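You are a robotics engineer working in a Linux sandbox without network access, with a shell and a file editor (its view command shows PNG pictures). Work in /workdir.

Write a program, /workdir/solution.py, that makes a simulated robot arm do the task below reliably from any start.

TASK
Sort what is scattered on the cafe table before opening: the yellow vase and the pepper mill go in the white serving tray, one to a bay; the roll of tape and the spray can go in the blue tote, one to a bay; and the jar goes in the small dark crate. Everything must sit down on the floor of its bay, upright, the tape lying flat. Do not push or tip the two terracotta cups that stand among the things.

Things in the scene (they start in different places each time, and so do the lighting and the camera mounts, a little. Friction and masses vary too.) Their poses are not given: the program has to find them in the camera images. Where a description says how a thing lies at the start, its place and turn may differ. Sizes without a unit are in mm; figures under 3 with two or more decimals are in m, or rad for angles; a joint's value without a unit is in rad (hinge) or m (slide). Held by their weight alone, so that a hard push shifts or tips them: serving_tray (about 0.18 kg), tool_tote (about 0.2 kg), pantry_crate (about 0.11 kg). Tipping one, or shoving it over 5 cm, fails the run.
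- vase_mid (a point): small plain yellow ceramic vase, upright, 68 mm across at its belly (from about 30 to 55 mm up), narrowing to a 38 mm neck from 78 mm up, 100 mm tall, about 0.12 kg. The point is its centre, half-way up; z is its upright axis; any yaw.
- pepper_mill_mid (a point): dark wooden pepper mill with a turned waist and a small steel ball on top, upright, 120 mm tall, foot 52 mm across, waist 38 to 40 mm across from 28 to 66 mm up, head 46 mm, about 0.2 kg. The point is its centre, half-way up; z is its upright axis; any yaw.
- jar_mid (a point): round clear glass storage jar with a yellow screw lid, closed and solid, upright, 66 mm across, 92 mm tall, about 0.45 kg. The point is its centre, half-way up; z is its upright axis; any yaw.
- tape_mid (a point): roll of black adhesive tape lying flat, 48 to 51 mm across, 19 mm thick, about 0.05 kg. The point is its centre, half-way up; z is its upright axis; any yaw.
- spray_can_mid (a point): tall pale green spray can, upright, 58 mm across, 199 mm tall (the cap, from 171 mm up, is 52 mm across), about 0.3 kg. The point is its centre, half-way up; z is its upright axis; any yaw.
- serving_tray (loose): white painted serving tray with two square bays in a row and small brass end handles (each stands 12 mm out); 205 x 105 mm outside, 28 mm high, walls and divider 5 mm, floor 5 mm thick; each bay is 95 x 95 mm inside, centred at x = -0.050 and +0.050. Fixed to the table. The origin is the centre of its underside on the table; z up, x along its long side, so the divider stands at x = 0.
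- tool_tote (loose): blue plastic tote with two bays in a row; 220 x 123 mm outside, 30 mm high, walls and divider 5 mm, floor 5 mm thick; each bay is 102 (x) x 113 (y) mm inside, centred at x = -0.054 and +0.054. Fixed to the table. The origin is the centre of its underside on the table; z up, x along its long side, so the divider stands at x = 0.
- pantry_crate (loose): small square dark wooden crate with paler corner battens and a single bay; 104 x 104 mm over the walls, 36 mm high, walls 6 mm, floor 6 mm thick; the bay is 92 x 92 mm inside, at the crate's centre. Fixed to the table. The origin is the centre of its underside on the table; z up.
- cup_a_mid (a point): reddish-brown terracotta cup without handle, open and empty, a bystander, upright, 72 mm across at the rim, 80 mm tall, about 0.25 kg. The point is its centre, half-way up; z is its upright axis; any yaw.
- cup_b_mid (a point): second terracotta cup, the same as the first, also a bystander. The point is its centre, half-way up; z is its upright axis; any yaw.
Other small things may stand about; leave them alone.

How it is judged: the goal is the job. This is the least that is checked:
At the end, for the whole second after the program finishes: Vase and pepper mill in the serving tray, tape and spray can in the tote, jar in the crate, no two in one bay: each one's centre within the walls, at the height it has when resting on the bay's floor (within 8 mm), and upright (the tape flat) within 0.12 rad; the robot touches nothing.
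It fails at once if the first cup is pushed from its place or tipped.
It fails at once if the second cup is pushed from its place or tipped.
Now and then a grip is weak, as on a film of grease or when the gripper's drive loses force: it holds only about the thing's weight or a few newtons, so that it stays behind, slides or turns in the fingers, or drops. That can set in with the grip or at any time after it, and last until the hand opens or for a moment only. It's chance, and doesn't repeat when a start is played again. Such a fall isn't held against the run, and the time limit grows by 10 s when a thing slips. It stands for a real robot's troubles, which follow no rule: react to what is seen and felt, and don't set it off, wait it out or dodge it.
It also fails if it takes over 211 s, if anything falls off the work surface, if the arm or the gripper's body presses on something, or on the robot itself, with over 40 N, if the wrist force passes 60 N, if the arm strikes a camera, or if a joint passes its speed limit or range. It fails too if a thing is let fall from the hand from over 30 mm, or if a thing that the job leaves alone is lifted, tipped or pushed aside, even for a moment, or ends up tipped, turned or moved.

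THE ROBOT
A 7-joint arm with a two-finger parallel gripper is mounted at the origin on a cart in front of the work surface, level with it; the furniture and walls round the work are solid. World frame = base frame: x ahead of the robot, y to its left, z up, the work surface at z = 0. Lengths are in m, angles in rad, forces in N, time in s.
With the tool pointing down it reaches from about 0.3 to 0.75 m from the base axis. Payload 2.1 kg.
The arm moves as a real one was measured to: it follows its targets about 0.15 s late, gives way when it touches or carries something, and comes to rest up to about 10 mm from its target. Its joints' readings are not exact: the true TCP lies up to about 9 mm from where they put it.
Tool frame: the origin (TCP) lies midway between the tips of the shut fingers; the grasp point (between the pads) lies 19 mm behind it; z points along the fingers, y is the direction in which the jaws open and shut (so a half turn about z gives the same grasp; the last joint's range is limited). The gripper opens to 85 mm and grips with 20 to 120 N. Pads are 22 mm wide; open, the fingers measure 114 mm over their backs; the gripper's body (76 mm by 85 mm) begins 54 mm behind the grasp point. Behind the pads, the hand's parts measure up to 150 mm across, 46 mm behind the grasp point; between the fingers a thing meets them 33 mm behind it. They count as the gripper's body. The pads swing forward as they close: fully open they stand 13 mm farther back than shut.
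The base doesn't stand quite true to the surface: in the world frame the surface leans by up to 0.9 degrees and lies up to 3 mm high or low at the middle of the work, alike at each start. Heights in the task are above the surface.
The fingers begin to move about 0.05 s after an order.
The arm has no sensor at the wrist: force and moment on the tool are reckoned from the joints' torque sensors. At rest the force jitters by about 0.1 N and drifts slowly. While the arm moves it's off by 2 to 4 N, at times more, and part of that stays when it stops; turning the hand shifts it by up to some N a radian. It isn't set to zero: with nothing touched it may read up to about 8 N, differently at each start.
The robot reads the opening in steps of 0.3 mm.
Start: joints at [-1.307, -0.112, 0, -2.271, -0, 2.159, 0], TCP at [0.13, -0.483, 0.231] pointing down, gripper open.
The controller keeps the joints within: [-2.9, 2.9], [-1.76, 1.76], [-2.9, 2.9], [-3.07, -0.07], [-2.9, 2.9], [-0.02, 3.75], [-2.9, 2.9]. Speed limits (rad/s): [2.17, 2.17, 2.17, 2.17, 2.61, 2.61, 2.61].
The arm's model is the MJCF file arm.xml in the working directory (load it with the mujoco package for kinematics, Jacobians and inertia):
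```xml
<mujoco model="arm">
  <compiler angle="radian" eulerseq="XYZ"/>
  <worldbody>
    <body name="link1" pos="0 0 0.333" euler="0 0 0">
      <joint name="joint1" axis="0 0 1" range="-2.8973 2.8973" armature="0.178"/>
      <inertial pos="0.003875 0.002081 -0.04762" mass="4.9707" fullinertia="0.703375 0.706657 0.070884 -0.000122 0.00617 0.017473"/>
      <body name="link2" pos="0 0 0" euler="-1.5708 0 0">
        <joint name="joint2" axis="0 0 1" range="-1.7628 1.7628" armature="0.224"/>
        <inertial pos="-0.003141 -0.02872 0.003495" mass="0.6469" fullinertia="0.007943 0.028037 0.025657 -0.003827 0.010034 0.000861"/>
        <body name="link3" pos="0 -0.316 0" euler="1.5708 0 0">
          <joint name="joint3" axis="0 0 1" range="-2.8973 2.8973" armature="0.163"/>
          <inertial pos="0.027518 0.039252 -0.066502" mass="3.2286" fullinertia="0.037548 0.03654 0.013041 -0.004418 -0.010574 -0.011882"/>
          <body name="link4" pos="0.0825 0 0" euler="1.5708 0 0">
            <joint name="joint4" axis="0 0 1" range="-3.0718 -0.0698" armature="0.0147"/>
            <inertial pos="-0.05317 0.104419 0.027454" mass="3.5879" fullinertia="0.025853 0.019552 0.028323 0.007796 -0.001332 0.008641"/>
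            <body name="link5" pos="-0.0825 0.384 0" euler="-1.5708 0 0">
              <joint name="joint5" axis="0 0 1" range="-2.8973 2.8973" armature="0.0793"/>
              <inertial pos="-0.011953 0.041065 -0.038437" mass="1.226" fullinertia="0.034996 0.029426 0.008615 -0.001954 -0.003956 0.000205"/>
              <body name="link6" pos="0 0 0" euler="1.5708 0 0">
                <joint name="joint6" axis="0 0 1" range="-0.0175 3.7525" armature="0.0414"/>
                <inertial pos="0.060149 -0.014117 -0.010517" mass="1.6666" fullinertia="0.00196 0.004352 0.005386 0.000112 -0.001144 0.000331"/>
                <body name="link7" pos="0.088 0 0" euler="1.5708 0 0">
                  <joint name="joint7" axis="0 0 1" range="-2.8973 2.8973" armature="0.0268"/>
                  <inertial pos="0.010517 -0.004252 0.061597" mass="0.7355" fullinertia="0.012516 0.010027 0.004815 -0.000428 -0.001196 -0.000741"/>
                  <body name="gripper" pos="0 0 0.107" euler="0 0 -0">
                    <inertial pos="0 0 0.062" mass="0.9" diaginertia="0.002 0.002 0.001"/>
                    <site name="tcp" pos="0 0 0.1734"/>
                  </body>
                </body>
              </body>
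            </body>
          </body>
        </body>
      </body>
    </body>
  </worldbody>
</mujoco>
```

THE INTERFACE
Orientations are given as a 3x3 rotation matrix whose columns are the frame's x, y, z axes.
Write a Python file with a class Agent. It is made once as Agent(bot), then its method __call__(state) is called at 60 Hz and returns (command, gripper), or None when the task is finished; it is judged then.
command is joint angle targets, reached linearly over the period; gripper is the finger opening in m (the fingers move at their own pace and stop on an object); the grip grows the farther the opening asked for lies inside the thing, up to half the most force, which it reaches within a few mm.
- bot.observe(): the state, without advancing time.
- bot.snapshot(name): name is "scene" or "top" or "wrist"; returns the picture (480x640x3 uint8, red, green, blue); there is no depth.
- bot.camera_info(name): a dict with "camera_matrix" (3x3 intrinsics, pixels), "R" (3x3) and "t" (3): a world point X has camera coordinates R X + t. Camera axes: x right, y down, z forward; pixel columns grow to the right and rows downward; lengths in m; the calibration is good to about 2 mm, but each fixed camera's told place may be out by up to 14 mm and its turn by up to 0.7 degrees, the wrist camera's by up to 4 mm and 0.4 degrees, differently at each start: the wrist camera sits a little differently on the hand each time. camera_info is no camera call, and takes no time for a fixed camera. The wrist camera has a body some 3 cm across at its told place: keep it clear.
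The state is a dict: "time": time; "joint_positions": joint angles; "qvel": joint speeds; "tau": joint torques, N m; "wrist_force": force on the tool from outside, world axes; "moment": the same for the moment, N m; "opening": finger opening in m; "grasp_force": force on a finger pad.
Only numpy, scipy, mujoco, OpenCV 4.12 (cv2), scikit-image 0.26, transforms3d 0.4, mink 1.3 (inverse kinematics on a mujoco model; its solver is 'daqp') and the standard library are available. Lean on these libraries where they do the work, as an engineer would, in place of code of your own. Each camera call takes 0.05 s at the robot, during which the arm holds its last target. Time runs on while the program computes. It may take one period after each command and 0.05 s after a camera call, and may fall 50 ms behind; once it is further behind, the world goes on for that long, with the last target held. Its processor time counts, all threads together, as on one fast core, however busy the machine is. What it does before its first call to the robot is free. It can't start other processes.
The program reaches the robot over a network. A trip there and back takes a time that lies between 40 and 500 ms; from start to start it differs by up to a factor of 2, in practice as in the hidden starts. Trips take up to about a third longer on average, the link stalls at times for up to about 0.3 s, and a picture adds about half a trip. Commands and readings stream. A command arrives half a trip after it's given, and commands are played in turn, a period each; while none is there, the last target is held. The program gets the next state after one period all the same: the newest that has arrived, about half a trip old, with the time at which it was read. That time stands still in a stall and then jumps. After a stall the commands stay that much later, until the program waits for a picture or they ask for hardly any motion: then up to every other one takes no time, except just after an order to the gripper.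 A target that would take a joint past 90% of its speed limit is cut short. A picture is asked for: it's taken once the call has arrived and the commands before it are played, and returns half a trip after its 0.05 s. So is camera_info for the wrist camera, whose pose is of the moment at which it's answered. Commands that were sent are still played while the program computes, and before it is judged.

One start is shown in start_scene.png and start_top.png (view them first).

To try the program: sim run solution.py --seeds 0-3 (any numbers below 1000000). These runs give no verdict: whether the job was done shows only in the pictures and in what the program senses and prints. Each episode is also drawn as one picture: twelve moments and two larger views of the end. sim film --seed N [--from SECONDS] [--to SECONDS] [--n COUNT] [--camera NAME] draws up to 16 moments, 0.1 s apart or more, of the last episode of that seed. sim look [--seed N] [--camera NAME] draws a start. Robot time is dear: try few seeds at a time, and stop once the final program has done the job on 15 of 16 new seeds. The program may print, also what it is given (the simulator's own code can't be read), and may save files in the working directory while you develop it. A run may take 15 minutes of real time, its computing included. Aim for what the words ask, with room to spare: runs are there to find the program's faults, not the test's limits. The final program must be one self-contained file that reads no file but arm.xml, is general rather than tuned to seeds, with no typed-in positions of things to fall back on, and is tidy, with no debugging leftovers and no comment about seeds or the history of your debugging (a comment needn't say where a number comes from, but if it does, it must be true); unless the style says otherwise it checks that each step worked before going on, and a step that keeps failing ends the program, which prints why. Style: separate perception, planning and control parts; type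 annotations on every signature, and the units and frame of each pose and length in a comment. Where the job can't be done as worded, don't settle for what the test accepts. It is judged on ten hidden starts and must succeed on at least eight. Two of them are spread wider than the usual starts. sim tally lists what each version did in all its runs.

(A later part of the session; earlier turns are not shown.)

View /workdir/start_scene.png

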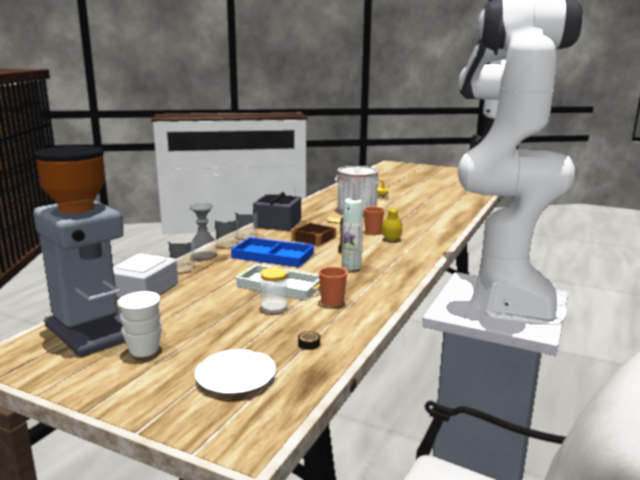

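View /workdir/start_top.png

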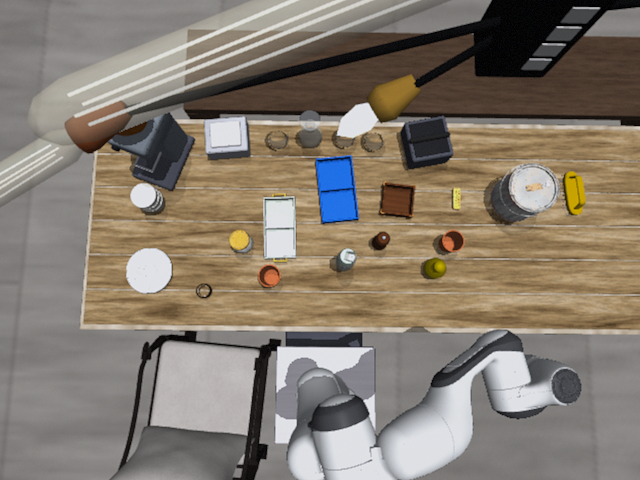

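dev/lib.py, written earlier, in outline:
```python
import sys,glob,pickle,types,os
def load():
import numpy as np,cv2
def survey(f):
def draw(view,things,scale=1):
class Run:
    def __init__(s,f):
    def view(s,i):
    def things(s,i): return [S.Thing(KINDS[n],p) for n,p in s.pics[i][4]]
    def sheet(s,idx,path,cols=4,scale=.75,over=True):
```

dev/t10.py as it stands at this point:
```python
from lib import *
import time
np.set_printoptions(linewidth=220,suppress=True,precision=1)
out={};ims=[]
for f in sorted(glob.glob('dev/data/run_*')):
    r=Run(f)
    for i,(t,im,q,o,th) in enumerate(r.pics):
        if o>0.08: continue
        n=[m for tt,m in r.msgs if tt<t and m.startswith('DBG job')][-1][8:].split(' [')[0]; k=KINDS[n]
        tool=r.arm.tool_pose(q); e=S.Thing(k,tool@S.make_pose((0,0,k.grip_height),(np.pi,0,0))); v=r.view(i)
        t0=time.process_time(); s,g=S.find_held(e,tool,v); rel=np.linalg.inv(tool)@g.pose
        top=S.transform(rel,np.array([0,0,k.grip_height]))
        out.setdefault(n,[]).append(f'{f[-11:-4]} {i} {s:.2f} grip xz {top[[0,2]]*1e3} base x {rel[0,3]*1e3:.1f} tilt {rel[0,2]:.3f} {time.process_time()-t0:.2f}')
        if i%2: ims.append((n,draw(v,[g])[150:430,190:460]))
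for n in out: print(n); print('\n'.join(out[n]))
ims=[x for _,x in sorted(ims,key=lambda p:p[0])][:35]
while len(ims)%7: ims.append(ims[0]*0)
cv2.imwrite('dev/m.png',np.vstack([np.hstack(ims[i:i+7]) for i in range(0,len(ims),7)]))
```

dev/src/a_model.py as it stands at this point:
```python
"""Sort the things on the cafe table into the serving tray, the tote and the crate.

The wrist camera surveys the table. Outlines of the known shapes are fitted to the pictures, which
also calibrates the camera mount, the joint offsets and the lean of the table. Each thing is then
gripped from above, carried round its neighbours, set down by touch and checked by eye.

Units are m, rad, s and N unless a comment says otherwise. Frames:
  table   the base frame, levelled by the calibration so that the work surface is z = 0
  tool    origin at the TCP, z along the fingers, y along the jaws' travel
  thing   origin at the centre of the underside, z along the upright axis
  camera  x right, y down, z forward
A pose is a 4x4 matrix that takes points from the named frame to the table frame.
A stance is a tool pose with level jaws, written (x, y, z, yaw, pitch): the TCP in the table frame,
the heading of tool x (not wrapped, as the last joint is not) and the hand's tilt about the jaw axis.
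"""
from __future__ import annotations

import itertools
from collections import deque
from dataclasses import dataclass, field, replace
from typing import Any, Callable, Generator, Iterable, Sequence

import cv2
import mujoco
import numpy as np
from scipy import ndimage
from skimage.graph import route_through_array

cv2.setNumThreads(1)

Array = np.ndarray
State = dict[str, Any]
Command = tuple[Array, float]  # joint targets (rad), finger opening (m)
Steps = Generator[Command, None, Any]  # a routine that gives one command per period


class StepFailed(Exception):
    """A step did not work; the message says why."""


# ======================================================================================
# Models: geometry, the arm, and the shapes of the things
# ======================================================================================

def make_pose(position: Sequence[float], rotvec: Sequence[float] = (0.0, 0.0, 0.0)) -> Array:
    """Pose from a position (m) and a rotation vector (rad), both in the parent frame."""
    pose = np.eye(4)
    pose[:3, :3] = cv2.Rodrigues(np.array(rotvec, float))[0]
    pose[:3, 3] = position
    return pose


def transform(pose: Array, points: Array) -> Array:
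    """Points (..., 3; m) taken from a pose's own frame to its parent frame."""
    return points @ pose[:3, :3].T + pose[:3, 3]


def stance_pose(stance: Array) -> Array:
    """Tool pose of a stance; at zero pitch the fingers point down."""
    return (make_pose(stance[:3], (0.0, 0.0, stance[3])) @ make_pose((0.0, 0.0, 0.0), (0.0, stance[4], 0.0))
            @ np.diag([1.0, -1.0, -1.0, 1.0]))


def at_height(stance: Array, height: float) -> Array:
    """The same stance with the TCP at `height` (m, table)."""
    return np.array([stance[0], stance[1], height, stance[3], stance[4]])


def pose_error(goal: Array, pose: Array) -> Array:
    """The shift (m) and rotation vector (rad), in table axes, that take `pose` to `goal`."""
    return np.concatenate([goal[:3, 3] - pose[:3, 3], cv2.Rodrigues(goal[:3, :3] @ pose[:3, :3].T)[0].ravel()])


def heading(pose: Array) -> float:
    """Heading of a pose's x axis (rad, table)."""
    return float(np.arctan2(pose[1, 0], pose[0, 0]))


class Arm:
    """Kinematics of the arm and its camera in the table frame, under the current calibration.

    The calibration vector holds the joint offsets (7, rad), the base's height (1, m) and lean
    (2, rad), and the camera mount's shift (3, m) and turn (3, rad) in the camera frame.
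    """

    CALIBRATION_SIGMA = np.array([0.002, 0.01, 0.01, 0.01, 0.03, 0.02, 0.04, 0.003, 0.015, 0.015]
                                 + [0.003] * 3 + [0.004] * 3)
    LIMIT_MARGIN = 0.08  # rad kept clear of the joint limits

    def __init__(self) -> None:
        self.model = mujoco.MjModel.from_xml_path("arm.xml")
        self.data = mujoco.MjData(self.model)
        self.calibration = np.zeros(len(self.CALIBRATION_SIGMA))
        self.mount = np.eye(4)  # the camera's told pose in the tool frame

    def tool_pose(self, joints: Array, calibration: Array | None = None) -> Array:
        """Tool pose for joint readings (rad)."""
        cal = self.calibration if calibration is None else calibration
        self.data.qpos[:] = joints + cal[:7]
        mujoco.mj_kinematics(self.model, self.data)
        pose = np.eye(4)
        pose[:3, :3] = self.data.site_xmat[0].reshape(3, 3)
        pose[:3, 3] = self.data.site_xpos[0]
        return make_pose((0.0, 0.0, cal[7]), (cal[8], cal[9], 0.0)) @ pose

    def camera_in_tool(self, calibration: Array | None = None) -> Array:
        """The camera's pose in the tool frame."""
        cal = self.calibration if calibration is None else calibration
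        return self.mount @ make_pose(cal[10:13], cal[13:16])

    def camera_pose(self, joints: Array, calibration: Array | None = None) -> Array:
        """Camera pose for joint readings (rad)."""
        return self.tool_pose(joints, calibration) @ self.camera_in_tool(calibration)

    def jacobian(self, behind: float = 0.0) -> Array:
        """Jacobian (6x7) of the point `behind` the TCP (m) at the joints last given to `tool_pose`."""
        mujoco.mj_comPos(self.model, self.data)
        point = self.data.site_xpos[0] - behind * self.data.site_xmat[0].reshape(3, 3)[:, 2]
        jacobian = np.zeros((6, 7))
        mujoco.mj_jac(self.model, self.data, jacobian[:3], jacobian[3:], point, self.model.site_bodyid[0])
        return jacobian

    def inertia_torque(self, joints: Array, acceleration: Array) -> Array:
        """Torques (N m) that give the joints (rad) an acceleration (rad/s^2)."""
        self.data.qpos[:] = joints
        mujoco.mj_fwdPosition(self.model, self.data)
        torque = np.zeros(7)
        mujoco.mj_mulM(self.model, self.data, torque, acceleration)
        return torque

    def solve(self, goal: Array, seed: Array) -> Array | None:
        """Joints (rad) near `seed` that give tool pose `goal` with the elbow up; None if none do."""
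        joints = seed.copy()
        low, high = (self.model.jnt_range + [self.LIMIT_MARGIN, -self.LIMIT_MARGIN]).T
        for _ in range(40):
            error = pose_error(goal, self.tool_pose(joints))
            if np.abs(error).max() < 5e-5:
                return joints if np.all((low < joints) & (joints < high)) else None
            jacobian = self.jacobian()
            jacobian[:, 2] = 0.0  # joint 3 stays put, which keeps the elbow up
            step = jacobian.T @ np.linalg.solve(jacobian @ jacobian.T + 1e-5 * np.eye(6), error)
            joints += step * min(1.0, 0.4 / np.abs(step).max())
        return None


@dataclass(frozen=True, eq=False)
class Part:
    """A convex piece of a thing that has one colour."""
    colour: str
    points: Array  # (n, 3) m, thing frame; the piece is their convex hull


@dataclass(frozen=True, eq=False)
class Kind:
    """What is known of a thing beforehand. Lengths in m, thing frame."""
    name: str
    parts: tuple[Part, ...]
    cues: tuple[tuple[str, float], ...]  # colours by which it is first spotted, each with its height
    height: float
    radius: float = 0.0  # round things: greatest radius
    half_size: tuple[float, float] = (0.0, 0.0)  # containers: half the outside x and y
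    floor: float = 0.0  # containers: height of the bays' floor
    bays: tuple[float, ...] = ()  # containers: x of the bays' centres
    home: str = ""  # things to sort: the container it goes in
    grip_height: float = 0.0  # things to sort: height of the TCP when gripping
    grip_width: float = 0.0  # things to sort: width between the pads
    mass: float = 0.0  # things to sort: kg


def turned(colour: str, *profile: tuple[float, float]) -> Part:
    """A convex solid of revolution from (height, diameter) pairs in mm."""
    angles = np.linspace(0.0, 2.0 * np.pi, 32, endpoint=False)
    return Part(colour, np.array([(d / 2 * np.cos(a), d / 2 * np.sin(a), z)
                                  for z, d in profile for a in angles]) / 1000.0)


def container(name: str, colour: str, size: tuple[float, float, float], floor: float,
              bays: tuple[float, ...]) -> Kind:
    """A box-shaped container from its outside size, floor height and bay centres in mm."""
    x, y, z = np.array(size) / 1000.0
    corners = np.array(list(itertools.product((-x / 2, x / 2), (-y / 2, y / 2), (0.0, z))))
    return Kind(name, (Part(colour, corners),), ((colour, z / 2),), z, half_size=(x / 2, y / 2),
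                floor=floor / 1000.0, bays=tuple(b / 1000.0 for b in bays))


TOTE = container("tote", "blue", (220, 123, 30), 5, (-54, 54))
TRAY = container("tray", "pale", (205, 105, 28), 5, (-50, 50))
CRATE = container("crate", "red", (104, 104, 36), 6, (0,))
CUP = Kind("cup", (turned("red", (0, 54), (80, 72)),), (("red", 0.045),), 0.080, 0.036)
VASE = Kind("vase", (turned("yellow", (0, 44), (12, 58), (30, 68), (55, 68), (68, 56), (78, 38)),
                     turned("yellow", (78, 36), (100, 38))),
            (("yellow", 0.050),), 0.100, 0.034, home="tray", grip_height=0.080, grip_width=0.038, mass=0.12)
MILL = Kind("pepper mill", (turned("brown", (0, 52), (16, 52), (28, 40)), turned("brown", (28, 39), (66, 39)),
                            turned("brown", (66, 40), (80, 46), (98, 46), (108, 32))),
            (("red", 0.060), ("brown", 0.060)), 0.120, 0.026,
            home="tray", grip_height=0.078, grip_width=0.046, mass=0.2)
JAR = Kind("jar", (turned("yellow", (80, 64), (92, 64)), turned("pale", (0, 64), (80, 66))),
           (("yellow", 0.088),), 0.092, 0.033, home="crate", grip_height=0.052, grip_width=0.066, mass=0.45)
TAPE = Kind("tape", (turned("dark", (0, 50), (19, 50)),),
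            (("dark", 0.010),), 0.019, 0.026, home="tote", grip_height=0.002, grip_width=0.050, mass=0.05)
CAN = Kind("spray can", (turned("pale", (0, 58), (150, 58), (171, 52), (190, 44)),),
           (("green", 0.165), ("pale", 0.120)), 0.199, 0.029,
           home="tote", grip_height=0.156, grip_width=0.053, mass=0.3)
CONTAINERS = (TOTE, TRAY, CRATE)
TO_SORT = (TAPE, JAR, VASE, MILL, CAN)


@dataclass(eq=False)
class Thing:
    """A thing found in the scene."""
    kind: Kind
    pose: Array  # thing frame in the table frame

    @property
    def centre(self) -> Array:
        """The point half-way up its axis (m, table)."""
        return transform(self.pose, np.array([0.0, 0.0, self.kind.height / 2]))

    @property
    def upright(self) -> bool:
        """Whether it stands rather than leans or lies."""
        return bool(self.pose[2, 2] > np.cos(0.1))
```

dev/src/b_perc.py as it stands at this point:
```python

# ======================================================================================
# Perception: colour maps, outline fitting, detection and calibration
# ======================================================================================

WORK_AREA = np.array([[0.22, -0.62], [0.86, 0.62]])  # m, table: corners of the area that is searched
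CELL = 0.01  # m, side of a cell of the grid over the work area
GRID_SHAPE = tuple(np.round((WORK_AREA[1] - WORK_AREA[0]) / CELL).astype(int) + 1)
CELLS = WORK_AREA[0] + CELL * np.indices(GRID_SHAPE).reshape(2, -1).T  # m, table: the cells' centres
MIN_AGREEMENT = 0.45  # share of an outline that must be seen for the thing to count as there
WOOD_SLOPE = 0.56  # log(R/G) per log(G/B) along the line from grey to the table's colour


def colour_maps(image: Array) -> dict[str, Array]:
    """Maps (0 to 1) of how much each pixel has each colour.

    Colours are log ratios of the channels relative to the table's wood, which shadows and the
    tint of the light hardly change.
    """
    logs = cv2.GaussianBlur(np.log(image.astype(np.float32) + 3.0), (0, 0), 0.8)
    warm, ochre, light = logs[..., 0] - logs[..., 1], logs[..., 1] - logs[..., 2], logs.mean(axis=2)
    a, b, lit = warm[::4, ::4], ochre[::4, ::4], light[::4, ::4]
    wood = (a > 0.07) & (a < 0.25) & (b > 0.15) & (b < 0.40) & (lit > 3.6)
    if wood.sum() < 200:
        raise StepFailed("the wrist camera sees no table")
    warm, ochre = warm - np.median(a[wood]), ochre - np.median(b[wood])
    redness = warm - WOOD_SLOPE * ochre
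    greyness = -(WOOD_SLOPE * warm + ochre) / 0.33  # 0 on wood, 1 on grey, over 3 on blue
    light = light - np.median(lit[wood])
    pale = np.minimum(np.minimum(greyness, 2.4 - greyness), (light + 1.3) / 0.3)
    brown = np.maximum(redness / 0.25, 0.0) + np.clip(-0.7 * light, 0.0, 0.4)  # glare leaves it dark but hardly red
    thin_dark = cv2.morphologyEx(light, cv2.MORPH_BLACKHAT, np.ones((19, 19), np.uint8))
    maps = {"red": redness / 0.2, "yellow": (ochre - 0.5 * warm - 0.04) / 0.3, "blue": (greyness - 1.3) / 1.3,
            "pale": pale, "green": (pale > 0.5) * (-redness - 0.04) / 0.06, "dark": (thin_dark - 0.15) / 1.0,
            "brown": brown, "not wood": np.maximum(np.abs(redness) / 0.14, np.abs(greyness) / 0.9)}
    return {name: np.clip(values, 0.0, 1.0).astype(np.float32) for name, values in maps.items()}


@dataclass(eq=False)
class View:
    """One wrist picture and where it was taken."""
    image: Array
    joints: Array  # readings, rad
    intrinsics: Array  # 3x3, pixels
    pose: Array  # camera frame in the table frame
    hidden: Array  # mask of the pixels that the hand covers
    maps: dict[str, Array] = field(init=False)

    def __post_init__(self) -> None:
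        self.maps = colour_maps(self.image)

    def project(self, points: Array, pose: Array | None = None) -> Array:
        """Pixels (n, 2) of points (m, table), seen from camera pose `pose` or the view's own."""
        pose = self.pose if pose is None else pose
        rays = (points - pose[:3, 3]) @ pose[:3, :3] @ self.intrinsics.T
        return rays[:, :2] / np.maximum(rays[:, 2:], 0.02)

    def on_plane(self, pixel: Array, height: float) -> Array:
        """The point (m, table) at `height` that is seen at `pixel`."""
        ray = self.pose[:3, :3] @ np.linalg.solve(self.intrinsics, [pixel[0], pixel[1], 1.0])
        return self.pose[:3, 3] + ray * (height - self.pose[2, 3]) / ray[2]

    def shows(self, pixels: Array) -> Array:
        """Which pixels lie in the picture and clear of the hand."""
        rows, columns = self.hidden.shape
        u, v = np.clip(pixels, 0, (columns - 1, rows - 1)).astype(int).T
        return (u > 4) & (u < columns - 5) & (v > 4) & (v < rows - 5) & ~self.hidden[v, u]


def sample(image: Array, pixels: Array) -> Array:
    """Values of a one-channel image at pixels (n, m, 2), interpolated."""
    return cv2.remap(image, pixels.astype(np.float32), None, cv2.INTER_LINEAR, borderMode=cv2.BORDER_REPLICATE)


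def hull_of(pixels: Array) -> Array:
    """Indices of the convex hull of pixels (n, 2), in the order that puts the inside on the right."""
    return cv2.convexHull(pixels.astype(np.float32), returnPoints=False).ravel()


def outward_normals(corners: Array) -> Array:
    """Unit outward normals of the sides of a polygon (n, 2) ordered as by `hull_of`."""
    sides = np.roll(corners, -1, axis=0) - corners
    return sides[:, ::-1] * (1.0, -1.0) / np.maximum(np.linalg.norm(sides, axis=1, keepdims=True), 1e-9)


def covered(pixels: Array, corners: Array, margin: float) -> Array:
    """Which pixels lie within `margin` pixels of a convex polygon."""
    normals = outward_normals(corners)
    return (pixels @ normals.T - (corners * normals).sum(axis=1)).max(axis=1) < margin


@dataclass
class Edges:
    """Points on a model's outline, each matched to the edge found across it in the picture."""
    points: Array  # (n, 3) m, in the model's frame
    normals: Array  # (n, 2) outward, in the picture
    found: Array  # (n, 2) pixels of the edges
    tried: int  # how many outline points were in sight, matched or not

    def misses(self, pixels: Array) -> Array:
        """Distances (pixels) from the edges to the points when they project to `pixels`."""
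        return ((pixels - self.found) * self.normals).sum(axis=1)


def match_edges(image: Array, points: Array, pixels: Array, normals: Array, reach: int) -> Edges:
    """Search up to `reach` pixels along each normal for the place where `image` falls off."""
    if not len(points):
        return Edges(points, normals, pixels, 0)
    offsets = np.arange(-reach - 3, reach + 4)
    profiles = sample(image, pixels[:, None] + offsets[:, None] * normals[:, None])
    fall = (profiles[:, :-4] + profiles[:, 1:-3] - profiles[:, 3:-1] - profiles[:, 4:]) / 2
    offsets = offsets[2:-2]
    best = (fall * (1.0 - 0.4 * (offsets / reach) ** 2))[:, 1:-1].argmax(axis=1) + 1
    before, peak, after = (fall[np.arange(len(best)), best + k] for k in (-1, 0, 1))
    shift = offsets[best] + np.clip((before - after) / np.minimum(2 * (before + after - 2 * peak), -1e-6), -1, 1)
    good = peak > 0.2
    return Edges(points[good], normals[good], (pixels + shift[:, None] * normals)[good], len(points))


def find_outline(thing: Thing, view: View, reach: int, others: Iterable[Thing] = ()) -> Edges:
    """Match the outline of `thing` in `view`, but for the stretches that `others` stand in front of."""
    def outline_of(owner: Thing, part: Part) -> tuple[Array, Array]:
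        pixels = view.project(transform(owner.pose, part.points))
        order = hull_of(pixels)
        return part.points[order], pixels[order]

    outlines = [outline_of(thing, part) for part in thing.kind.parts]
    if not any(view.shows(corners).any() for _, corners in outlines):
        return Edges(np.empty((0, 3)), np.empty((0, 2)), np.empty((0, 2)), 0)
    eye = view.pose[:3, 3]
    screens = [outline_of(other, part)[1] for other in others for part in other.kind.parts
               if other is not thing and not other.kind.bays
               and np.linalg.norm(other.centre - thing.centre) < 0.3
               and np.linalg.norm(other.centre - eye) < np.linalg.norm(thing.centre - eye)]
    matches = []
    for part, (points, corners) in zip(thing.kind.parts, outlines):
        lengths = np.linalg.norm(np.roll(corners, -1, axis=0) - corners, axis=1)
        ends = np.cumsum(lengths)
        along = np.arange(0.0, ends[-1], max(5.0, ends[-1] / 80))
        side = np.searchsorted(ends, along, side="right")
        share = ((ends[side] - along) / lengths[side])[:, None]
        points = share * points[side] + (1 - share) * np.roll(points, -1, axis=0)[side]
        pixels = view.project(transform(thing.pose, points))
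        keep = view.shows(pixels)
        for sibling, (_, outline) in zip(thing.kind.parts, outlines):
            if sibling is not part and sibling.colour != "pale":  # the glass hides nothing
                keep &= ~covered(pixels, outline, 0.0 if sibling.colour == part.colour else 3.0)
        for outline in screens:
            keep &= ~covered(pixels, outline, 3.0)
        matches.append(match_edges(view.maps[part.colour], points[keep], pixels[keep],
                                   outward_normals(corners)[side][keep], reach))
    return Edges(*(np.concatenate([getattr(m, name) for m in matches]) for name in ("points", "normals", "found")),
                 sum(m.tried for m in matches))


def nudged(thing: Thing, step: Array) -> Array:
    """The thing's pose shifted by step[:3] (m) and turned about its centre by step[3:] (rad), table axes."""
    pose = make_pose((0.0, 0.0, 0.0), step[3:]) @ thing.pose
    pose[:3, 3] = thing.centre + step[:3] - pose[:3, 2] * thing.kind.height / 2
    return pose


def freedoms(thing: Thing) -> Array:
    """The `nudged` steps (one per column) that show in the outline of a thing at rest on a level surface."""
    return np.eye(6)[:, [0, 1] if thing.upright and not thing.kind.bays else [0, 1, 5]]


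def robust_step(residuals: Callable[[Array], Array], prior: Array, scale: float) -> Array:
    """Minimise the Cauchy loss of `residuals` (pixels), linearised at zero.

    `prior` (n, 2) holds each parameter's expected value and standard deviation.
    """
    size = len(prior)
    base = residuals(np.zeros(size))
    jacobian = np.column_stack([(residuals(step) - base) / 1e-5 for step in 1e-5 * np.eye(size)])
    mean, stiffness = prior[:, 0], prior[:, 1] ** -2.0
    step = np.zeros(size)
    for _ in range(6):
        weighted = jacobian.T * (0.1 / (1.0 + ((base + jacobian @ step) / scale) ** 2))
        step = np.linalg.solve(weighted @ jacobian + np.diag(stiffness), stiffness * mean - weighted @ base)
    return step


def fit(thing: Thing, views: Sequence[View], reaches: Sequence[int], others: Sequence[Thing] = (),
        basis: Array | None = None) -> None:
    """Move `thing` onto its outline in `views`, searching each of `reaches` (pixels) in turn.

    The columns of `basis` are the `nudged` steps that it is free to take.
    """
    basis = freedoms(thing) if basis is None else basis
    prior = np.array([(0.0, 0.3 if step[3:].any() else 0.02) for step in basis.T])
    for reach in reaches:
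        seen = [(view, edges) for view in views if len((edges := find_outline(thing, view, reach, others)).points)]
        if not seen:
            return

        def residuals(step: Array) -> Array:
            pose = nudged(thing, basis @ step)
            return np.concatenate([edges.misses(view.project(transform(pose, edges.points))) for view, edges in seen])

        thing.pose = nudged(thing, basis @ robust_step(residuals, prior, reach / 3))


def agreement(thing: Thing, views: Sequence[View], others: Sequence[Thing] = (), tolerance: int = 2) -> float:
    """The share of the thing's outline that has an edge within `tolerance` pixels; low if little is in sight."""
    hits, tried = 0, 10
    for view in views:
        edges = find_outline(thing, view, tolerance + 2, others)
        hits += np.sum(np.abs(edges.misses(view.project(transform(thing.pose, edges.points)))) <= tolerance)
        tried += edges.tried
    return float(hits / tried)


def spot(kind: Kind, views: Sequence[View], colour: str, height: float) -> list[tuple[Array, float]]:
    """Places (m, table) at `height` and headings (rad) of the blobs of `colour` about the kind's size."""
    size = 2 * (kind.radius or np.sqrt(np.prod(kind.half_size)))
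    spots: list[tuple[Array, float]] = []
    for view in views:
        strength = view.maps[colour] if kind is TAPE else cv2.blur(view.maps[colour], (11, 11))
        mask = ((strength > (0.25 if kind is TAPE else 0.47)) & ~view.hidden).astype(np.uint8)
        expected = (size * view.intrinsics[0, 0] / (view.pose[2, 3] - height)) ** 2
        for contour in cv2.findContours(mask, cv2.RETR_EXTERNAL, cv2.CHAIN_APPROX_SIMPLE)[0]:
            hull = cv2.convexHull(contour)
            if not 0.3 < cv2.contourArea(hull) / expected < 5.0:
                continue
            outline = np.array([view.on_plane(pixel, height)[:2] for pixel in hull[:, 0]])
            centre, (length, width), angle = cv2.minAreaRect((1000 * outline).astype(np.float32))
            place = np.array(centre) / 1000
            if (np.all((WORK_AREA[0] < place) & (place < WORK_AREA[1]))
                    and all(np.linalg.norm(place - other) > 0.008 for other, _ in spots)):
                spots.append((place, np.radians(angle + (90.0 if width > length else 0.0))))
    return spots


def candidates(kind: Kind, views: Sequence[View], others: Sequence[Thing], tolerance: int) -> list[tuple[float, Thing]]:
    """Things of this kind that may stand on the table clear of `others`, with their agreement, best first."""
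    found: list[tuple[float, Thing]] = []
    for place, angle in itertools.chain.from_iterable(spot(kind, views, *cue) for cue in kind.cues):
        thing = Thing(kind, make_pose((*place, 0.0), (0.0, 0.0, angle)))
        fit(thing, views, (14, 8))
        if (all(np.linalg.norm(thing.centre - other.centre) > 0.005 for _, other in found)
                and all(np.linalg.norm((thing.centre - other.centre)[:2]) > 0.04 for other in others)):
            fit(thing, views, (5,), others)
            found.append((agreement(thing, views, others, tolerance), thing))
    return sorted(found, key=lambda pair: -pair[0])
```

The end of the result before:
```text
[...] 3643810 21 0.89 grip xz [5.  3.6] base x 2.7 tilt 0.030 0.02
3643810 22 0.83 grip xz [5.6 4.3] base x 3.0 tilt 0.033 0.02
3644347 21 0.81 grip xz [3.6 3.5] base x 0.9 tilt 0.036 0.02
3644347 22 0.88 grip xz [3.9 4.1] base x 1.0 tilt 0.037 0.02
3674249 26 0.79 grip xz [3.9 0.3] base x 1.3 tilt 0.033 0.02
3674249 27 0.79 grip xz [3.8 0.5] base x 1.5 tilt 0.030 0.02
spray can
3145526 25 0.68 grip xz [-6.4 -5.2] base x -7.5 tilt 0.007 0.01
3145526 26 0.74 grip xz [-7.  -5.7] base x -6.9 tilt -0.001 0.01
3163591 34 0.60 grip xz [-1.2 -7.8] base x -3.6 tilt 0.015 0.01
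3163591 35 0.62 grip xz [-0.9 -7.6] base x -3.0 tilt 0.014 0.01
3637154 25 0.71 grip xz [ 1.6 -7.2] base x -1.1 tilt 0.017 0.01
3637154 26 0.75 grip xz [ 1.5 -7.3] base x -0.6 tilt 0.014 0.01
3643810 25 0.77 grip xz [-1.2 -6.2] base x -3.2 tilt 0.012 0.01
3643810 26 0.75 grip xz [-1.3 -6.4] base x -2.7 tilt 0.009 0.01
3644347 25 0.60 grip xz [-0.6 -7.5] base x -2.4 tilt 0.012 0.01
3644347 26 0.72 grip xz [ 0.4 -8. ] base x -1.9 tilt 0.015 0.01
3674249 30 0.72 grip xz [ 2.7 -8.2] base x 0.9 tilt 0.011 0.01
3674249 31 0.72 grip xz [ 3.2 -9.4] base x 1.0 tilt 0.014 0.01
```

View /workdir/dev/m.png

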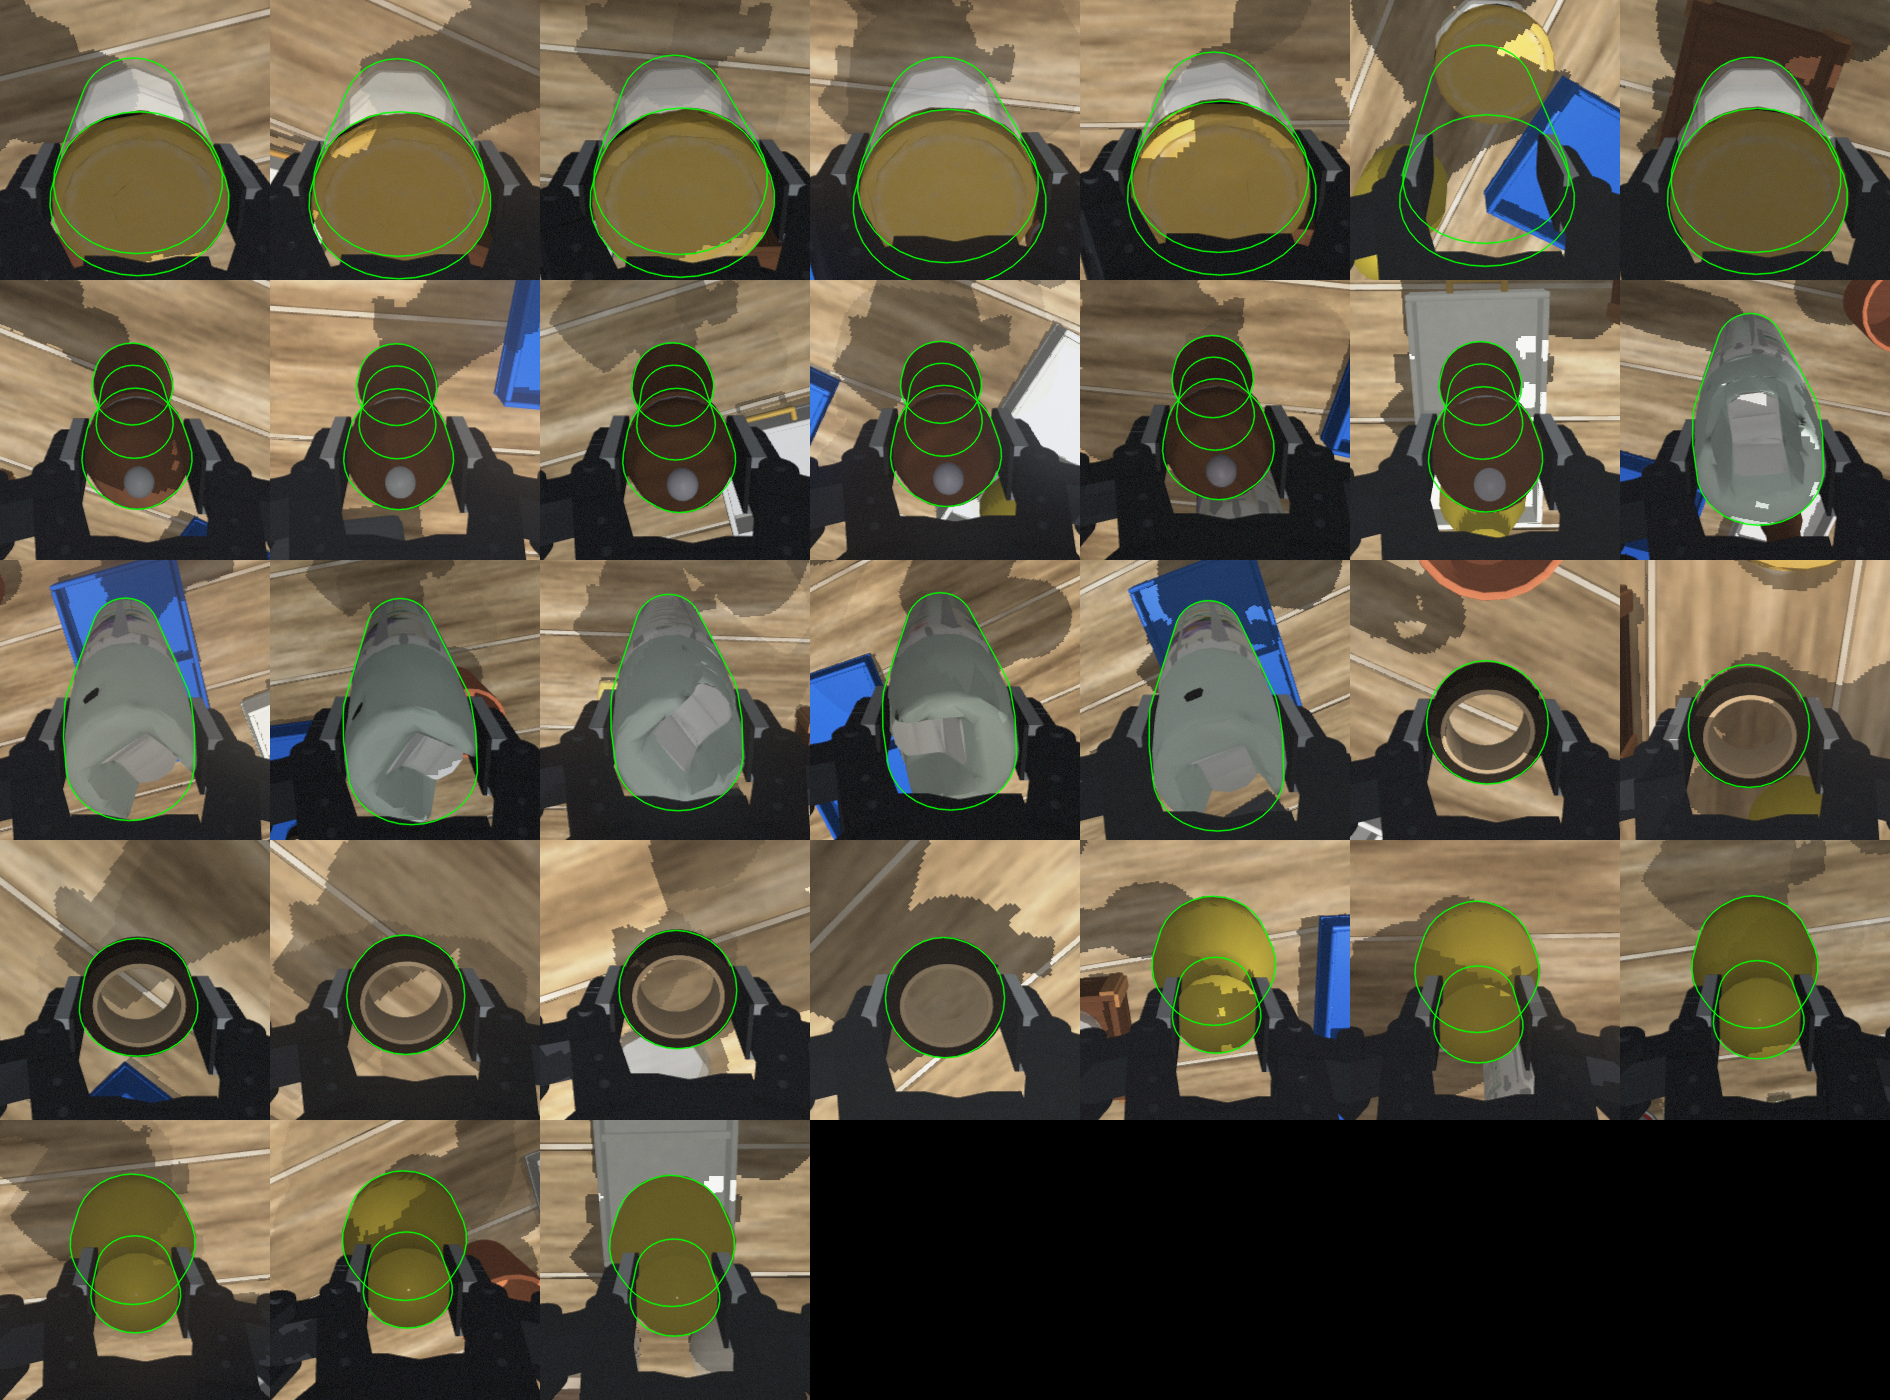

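```bash
cd /workdir; cat > dev/t11.py <<'EOF'
from lib import *
from dataclasses import replace
np.set_printoptions(linewidth=220,suppress=True,precision=1)
T=S.turned
specs={
'vase':(lambda p:(T('yellow',(0,p[0]),(12,p[1]),(30,p[2]),(52,p[3]),(66,p[4]),(78,p[5])),T('yellow',(78,p[5]),(96,p[6]),(100,p[7]))),[44,58,68,68,56,37,38,36]),
'pepper mill':(lambda p:(T('brown',(0,p[0]),(16,p[1]),(28,p[2])),T('brown',(28,p[2]),(66,p[3])),T('brown',(66,p[3]),(80,p[4]),(98,p[5]),(108,p[6]))),[52,52,39,39,46,46,32]),
'jar':(lambda p:(T('yellow',(p[0],p[1]),(92,p[2])),T('pale',(0,p[3]),(10,p[4]),(p[0],p[5]))),[80,64,64,60,64,64]),
'spray can':(lambda p:(T('pale',(0,p[0]),(120,p[1]),(150,p[2]),(171,p[3]),(p[5],p[4])),),[58,58,58,52,46,192]),
'cup':(lambda p:(T('red',(0,p[0]),(80,p[1])),),[54,72]),
'tape':(lambda p:(T('dark',(0,p[0]),(19,p[1])),),[50,50])}
obs={n:[] for n in specs}
for f in sorted(glob.glob('dev/data/run_*')):
    r=Run(f)
    if abs(r.cal[4])<0.015: continue
    V=[r.view(i) for i in range(8)]; Th=r.things(8)
    for t in Th:
        if t.kind.name in specs: obs[t.kind.name].append((t.pose,V,[x for x in Th if x is not t]))
    for i,(t,im,q,o,th) in enumerate(r.pics):
        if i<8: continue
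        n=[m for tt,m in r.msgs if tt<t and m.startswith('DBG job')][-1][8:].split(' [')[0]; k=KINDS[n]
        if o>0.08: obs[n].append((next(x for x in r.things(min(i+1,len(r.pics)-1)) if x.kind is k).pose,[r.view(i)],[]))
        elif n!='tape' and abs(o-k.grip_width)<0.01: obs[n].append((r.arm.tool_pose(q)@S.make_pose((0,0,k.grip_height-0.001),(np.pi,0,0)),[r.view(i)],[]))
for n,(mk,p) in specs.items():
    p=np.array(p,float); p0=p.copy()
    for it in range(4):
        k=replace(KINDS[n],parts=mk(p)); rows=[];b=[]
        for pose,V,oth in obs[n]:
            t=S.Thing(k,pose); S.fit(t,V,(6,4),oth,np.eye(6)[:,:2]); A=[];R=[]
            for v in V:
                e=S.find_outline(t,v,5,oth)
                if len(e.points)<5: continue
                def sd(pp,d):
                    pose=S.make_pose((*d,0))@t.pose; out=[]
                    for part in mk(pp):
                        px=v.project(S.transform(pose,part.points)); c=px[S.hull_of(px)]; N=S.outward_normals(c); out.append((e.found@N.T-(c*N).sum(1)).max(1))
                    out=np.array(out); return out
                o=sd(p,(0,0)); w=np.abs(o).argmin(0); ix=(w,np.arange(len(w))); r0=o[ix]
                A.append(np.column_stack([(sd(p+.3*d,(0,0))[ix]-r0)/.3 for d in np.eye(len(p))]+[(sd(p,.0003*d)[ix]-r0)/.3 for d in np.eye(2)])); R.append(r0)
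            if not A: continue
            A=np.vstack(A);R=np.concatenate(R); w=1/np.sqrt(1+(R/1.2)**2); A*=w[:,None]; R=R*w; Q=np.linalg.qr(A[:,-2:])[0]
            rows.append(A[:,:-2]-Q@(Q.T@A[:,:-2])); b.append(R-Q@(Q.T@R))
        A=np.vstack(rows);b=np.concatenate(b); p-=np.linalg.solve(A.T@A+3*np.eye(len(p)),A.T@b+3*(p-p0))
        print(n,len(b),f'{b.std():.2f}',p)
EOF
python dev/t11.py
```

```text
vase 1371 0.63 [43.7 58.9 68.7 67.3 56.  37.  36.9 36.1]
vase 1364 0.57 [43.8 58.9 69.  67.1 56.2 37.  36.9 36.2]
vase 1367 0.56 [43.8 58.8 69.  67.  56.4 37.  36.8 36.3]
vase 1368 0.56 [43.8 58.8 68.9 67.  56.5 37.  36.7 36.3]
pepper mill 1537 0.58 [51.8 51.3 39.3 39.6 45.1 45.2 33. ]
pepper mill 1536 0.53 [51.4 50.9 39.2 39.7 44.4 44.8 33.7]
pepper mill 1531 0.50 [51.3 50.8 39.3 39.6 44.  44.6 34. ]
pepper mill 1533 0.49 [51.2 50.8 39.3 39.5 43.8 44.5 34.3]
jar 1952 0.77 [81.2 63.2 63.2 60.6 65.1 63.8]
jar 2023 0.69 [82.1 62.5 62.8 62.9 66.4 63.6]
jar 2067 0.59 [82.3 62.4 62.7 64.  66.8 63.8]
jar 2094 0.57 [82.3 62.4 62.7 64.4 66.9 64. ]
spray can 1510 0.70 [ 58.1  59.5  56.6  52.7  46.2 193.6]
spray can 1499 0.61 [ 57.9  58.5  55.6  52.7  46.3 194.6]
spray can 1496 0.53 [ 57.9  58.4  55.1  52.7  46.3 194.9]
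spray can 1497 0.51 [ 57.9  58.3  54.9  52.6  46.4 195.1]
cup 1202 0.30 [56.3 72.6]
cup 1217 0.27 [56.6 72.6]
cup 1219 0.26 [56.6 72.6]
cup 1220 0.26 [56.6 72.6]
tape 626 0.26 [48.7 48.2]
tape 607 0.27 [48.5 48. ]
tape 607 0.26 [48.5 48. ]
tape 606 0.26 [48.5 48. ]
```

```bash
cd /workdir; cat > dev/sub.py <<'EOF'
def sub(p,*pairs):
    p='/workdir/dev/src/'+p; s=open(p).read()
    for a,b in pairs:
        assert a in s,(p,a); s=s.replace(a,b)
    open(p,'w').write(s)
def between(p,a,b,new):
    p='/workdir/dev/src/'+p; s=open(p).read(); i=s.index(a); j=s.index(b,i) if b else len(s); open(p,'w').write(s[:i]+new+s[j:])
EOF
cd dev; python - <<'EOF'
from sub import *
between('a_model.py','CUP = Kind','CONTAINERS =','''# The round things' profiles were fitted to wrist pictures.
CUP = Kind("cup", (turned("red", (0, 56.5), (80, 72.5)),), cues=(("red", 0.045),), height=0.080, radius=0.036)
VASE = Kind("vase",
            (turned("yellow", (0, 44), (12, 59), (30, 69), (52, 67), (66, 56.5), (78, 37)),
             turned("yellow", (78, 37), (100, 36.5))),
            cues=(("yellow", 0.050),), height=0.100, radius=0.034,
            home="tray", grip_height=0.079, grip_width=0.038, mass=0.12)
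MILL = Kind("pepper mill",
            (turned("brown", (0, 51), (16, 51), (28, 39.5)), turned("brown", (28, 39.5), (66, 39.5)),
             turned("brown", (66, 39.5), (80, 44), (98, 44.5), (108, 34))),
            cues=(("red", 0.060), ("brown", 0.060)), height=0.120, radius=0.026,
            home="tray", grip_height=0.076, grip_width=0.046, mass=0.2)
JAR = Kind("jar",
           (turned("yellow", (82.5, 62.5), (92, 62.5)), turned("pale", (0, 64.5), (10, 67), (82.5, 64))),
           cues=(("yellow", 0.088),), height=0.092, radius=0.033,
           home="crate", grip_height=0.050, grip_width=0.066, mass=0.45)
TAPE = Kind("tape", (turned("dark", (0, 48.5), (19, 48)),),
            cues=(("dark", 0.010),), height=0.019, radius=0.026,
            home="tote", grip_height=0.001, grip_width=0.050, mass=0.05)
CAN = Kind("spray can", (turned("mint", (0, 58), (120, 58), (150, 55), (171, 52.5), (195, 46.5)),),
           cues=(("green", 0.165), ("pale", 0.120)), height=0.199, radius=0.029,
           home="tote", grip_height=0.155, grip_width=0.053, mass=0.3)
''')
between('b_perc.py','    pale = np.minimum','\n\n@dataclass(eq=False)\nclass View','''    pale = np.clip(np.minimum(np.minimum(greyness, 2.4 - greyness), (light + 1.3) / 0.3), 0.0, 1.0)
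    green = (pale > 0.5) * np.clip((-redness - 0.04) / 0.06, 0.0, 1.0)
    thin_dark = cv2.morphologyEx(light, cv2.MORPH_BLACKHAT, np.ones((19, 19), np.uint8))
    maps = {
        "red": redness / 0.2,
        "brown": np.maximum(redness / 0.25, 0.0) + np.clip(-0.7 * light, 0.0, 0.4),  # in glare dark but hardly red
        "yellow": (ochre - 0.5 * warm - 0.04) / 0.3,
        "blue": (greyness - 1.3) / 1.3,
        "pale": pale,
        "green": green,
        "mint": 0.65 * pale + 0.35 * green,
        "dark": thin_dark - 0.15,
        "not wood": np.maximum(np.abs(redness) / 0.14, np.abs(greyness) / 0.9),
    }
    return {name: np.clip(values, 0.0, 1.0).astype(np.float32) for name, values in maps.items()}
''')
sub('b_perc.py',
("    tried: int  # how many outline points were in sight, matched or not","    tried: float  # how many outline points were in sight, matched or not"),
('''    return Edges(points[good], normals[good], (pixels + shift[:, None] * normals)[good], len(points))''',
'''    blended = ~good & (profiles.min(axis=1) > 0.5)  # against its own colour, where a miss says little
    return Edges(points[good], normals[good], (pixels + shift[:, None] * normals)[good],
                 len(points) - 0.5 * blended.sum())'''),
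("    hits, tried = 0, 10\n","    hits, tried = 0, 10.0\n"))
EOF
cd ..; python dev/t10.py | awk '{print}' | cut -c1-80 | grep -v "^31" ; cat > dev/t12.py <<'EOF'
from lib import *
np.set_printoptions(linewidth=220,suppress=True,precision=1)
for f in sorted(glob.glob('dev/data/run_*')):
    r=Run(f)
    if abs(r.cal[4])<0.015: continue
    for i,(t,im,q,o,th) in enumerate(r.pics):
        if o>0.08: continue
        n=[m for tt,m in r.msgs if tt<t and m.startswith('DBG job')][-1][8:].split(' [')[0]; k=KINDS[n]
        tool=r.arm.tool_pose(q); e=S.Thing(k,tool@S.make_pose((0,0,k.grip_height),(np.pi,0,0))); v=r.view(i)
        T=[x for x in r.things(i) if x.kind is not k]+[e]; b=next(x for x in T if x.kind.name==k.home)
        if np.linalg.norm((b.centre-e.centre)[:2])>0.07: continue
        c=b.centre; a=S.agreement(b,[v],T,4); S.fit(b,[v],(16,8,4),T); print(n,round(a,2),round(S.agreement(b,[v],T,3),2),(b.centre-c)[:2]*1e3,end=' | ')
    print()
arm=S.Arm()
for z in (0.0,0.08,0.16,0.235,0.25,0.3,0.35):
    R=np.arange(.2,.9,.005); a=[r for r in R if S.reachable(arm,np.array([r,0,z,0,0]))]; b=[r for r in R if arm.solve(S.stance_pose(np.array([r,0,z,0,0])),S.elbow_up(np.array([r,0,z,0,0]))) is not None]
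    print(z,round(a[0],3),round(a[-1],3),round(b[-1],3))
for f in sorted(glob.glob('dev/data/run_*')):
    r=Run(f); V=[r.view(i) for i in range(8)]; T=r.things(8); out=[]
    for t in T:
        if t.kind is S.CUP: continue
        c=S.candidates(t.kind,V,[x for x in T[:T.index(t)]],2); o=[s for s,x in c if np.linalg.norm(x.centre-t.centre)>.02]
        out.append(f'{t.kind.name} {c[0][0]:.2f}/{max(o,default=0):.2f}')
    print(*out,sep='  ')
EOF
python dev/t12.py
```

```text
tape
3637154 9 0.61 grip xz [-1.   2.4] base x -1.2 tilt 0.117 0.01
3637154 10 0.48 grip xz [0.6 1.8] base x 1.0 tilt -0.319 0.01
3643810 9 0.47 grip xz [0.  0.8] base x 0.3 tilt -0.258 0.01
3643810 10 0.31 grip xz [0.  3.1] base x 0.3 tilt -0.256 0.01
3644347 9 0.61 grip xz [0.4 1.8] base x 0.7 tilt -0.285 0.01
3644347 10 0.44 grip xz [-0.2  0.2] base x 0.1 tilt -0.277 0.01
3674249 9 0.43 grip xz [0.5 0.8] base x 0.8 tilt -0.276 0.01
3674249 10 0.49 grip xz [-0.7  0.1] base x -0.5 tilt -0.218 0.01
jar
3637154 13 0.79 grip xz [-1.   1.8] base x -1.6 tilt 0.012 0.02
3637154 14 0.82 grip xz [-0.5  1.8] base x -0.5 tilt -0.001 0.02
3643810 13 0.79 grip xz [-0.1 -2. ] base x -0.1 tilt 0.002 0.02
3643810 14 0.82 grip xz [ 0.1 -1.6] base x 0.1 tilt -0.001 0.02
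3644347 13 0.77 grip xz [-0.   2.4] base x -0.2 tilt 0.003 0.02
3644347 14 0.77 grip xz [0.1 2.1] base x 0.2 tilt -0.002 0.02
3674249 13 0.13 grip xz [  3.9 -14.8] base x 13.1 tilt -0.183 0.02
3674249 18 0.82 grip xz [0.8 4.5] base x 0.3 tilt 0.009 0.02
3674249 19 0.81 grip xz [0.8 4.1] base x 0.6 tilt 0.005 0.02
vase
3637154 17 0.72 grip xz [3.3 2.6] base x -1.2 tilt 0.057 0.02
3637154 18 0.75 grip xz [3.7 3.3] base x -0.6 tilt 0.054 0.02
3643810 17 0.78 grip xz [3.  3.1] base x -0.6 tilt 0.045 0.02
3643810 18 0.77 grip xz [3.2 3.5] base x 0.6 tilt 0.033 0.02
3644347 17 0.73 grip xz [2.9 3.4] base x 0.1 tilt 0.035 0.02
3644347 18 0.75 grip xz [3.2 4. ] base x 0.8 tilt 0.031 0.02
3674249 22 0.73 grip xz [2.1 1.9] base x -0.5 tilt 0.033 0.02
3674249 23 0.74 grip xz [3.7 3.8] base x -0.5 tilt 0.054 0.02
pepper mill
3637154 21 0.88 grip xz [1.9 1.5] base x 1.1 tilt 0.010 0.02
3637154 22 0.89 grip xz [1.7 1.9] base x 1.3 tilt 0.005 0.02
3643810 21 0.90 grip xz [2.2 2.7] base x 1.7 tilt 0.007 0.02
3643810 22 0.90 grip xz [2.6 3.1] base x 2.0 tilt 0.008 0.02
3644347 21 0.87 grip xz [0.7 2.2] base x -0.1 tilt 0.011 0.02
3644347 22 0.90 grip xz [1.1 3.3] base x 0.1 tilt 0.014 0.02
3674249 26 0.89 grip xz [ 0.9 -0.7] base x 0.3 tilt 0.008 0.02
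3674249 27 0.89 grip xz [ 1.1 -0.1] base x 0.6 tilt 0.007 0.02
spray can
3637154 25 0.78 grip xz [ 0.1 -0.3] base x 0.2 tilt -0.001 0.01
3637154 26 0.76 grip xz [ 0.1 -0.1] base x 0.4 tilt -0.002 0.01
3643810 25 0.86 grip xz [-1.9  1.8] base x -2.4 tilt 0.003 0.01
3643810 26 0.86 grip xz [-1.8  1.9] base x -2.0 tilt 0.001 0.01
3644347 25 0.70 grip xz [-1.1  0.6] base x -1.5 tilt 0.003 0.01
3644347 26 0.74 grip xz [-1.2  0.3] base x -1.0 tilt -0.001 0.01
3674249 30 0.85 grip xz [ 1.1 -0.9] base x 2.3 tilt -0.008 0.01
3674249 31 0.86 grip xz [ 1.  -0.7] base x 2.3 tilt -0.008 0.01
tape 0.78 0.78 [-0.5  0.2] | jar 0.76 0.74 [0.1 0.5] | vase 0.8 0.82 [-2.1  0.6] | pepper mill 0.68 0.67 [-0.5  0.4] | spray can 0.78 0.78 [-0.1  0.1] | 
tape 0.78 0.78 [-0.2  0.1] | jar 0.79 0.69 [ 0.4 -0.2] | vase 0.86 0.86 [-0.  -0.1] | pepper mill 0.81 0.81 [ 0.2 -0.1] | spray can 0.68 0.68 [0.3 0. ] | 
tape 0.77 0.77 [-0.2  0.5] | jar 0.77 0.77 [0.7 0.6] | vase 0.85 0.85 [0.1 0.6] | pepper mill 0.8 0.81 [0.3 0.6] | spray can 0.77 0.77 [-0.1  0.4] | 
tape 0.75 0.74 [-0.4  0.1] | jar 0.79 0.77 [0.2 0.7] | vase 0.86 0.85 [-0.7  0.6] | pepper mill 0.66 0.61 [-5.5  0.2] | spray can 0.76 0.76 [-0.3  0. ] | 
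0.0 0.35 0.8 0.805
0.08 0.315 0.805 0.805
0.16 0.29 0.795 0.795
0.235 0.225 0.78 0.78
0.25 0.205 0.775 0.775
0.3 0.2 0.76 0.76
0.35 0.2 0.74 0.74
tote 0.96/0.19  tray 0.96/0.53  crate 0.93/0.15  vase 0.94/0.37  jar 0.95/0.14  pepper mill 0.94/0.21  spray can 0.88/0.18  tape 0.84/0.24
tote 0.96/0.33  tray 0.95/0.51  crate 0.79/0.19  vase 0.94/0.35  jar 0.95/0.09  pepper mill 0.90/0.11  spray can 0.88/0.29  tape 0.90/0.27
tote 0.96/0.57  tray 0.94/0.59  crate 0.90/0.19  vase 0.91/0.31  jar 0.95/0.20  pepper mill 0.94/0.34  spray can 0.92/0.21  tape 0.91/0.29
tote 0.96/0.00  tray 0.95/0.57  crate 0.91/0.18  vase 0.88/0.24  jar 0.94/0.12  pepper mill 0.93/0.24  spray can 0.92/0.16  tape 0.88/0.26
tote 0.96/0.00  tray 0.96/0.59  crate 0.87/0.35  vase 0.91/0.35  jar 0.95/0.15  pepper mill 0.90/0.11  spray can 0.86/0.20  tape 0.91/0.28
tote 0.96/0.29  tray 0.87/0.51  crate 0.90/0.44  vase 0.92/0.31  jar 0.91/0.08  pepper mill 0.90/0.27  spray can 0.89/0.20  tape 0.90/0.32
```

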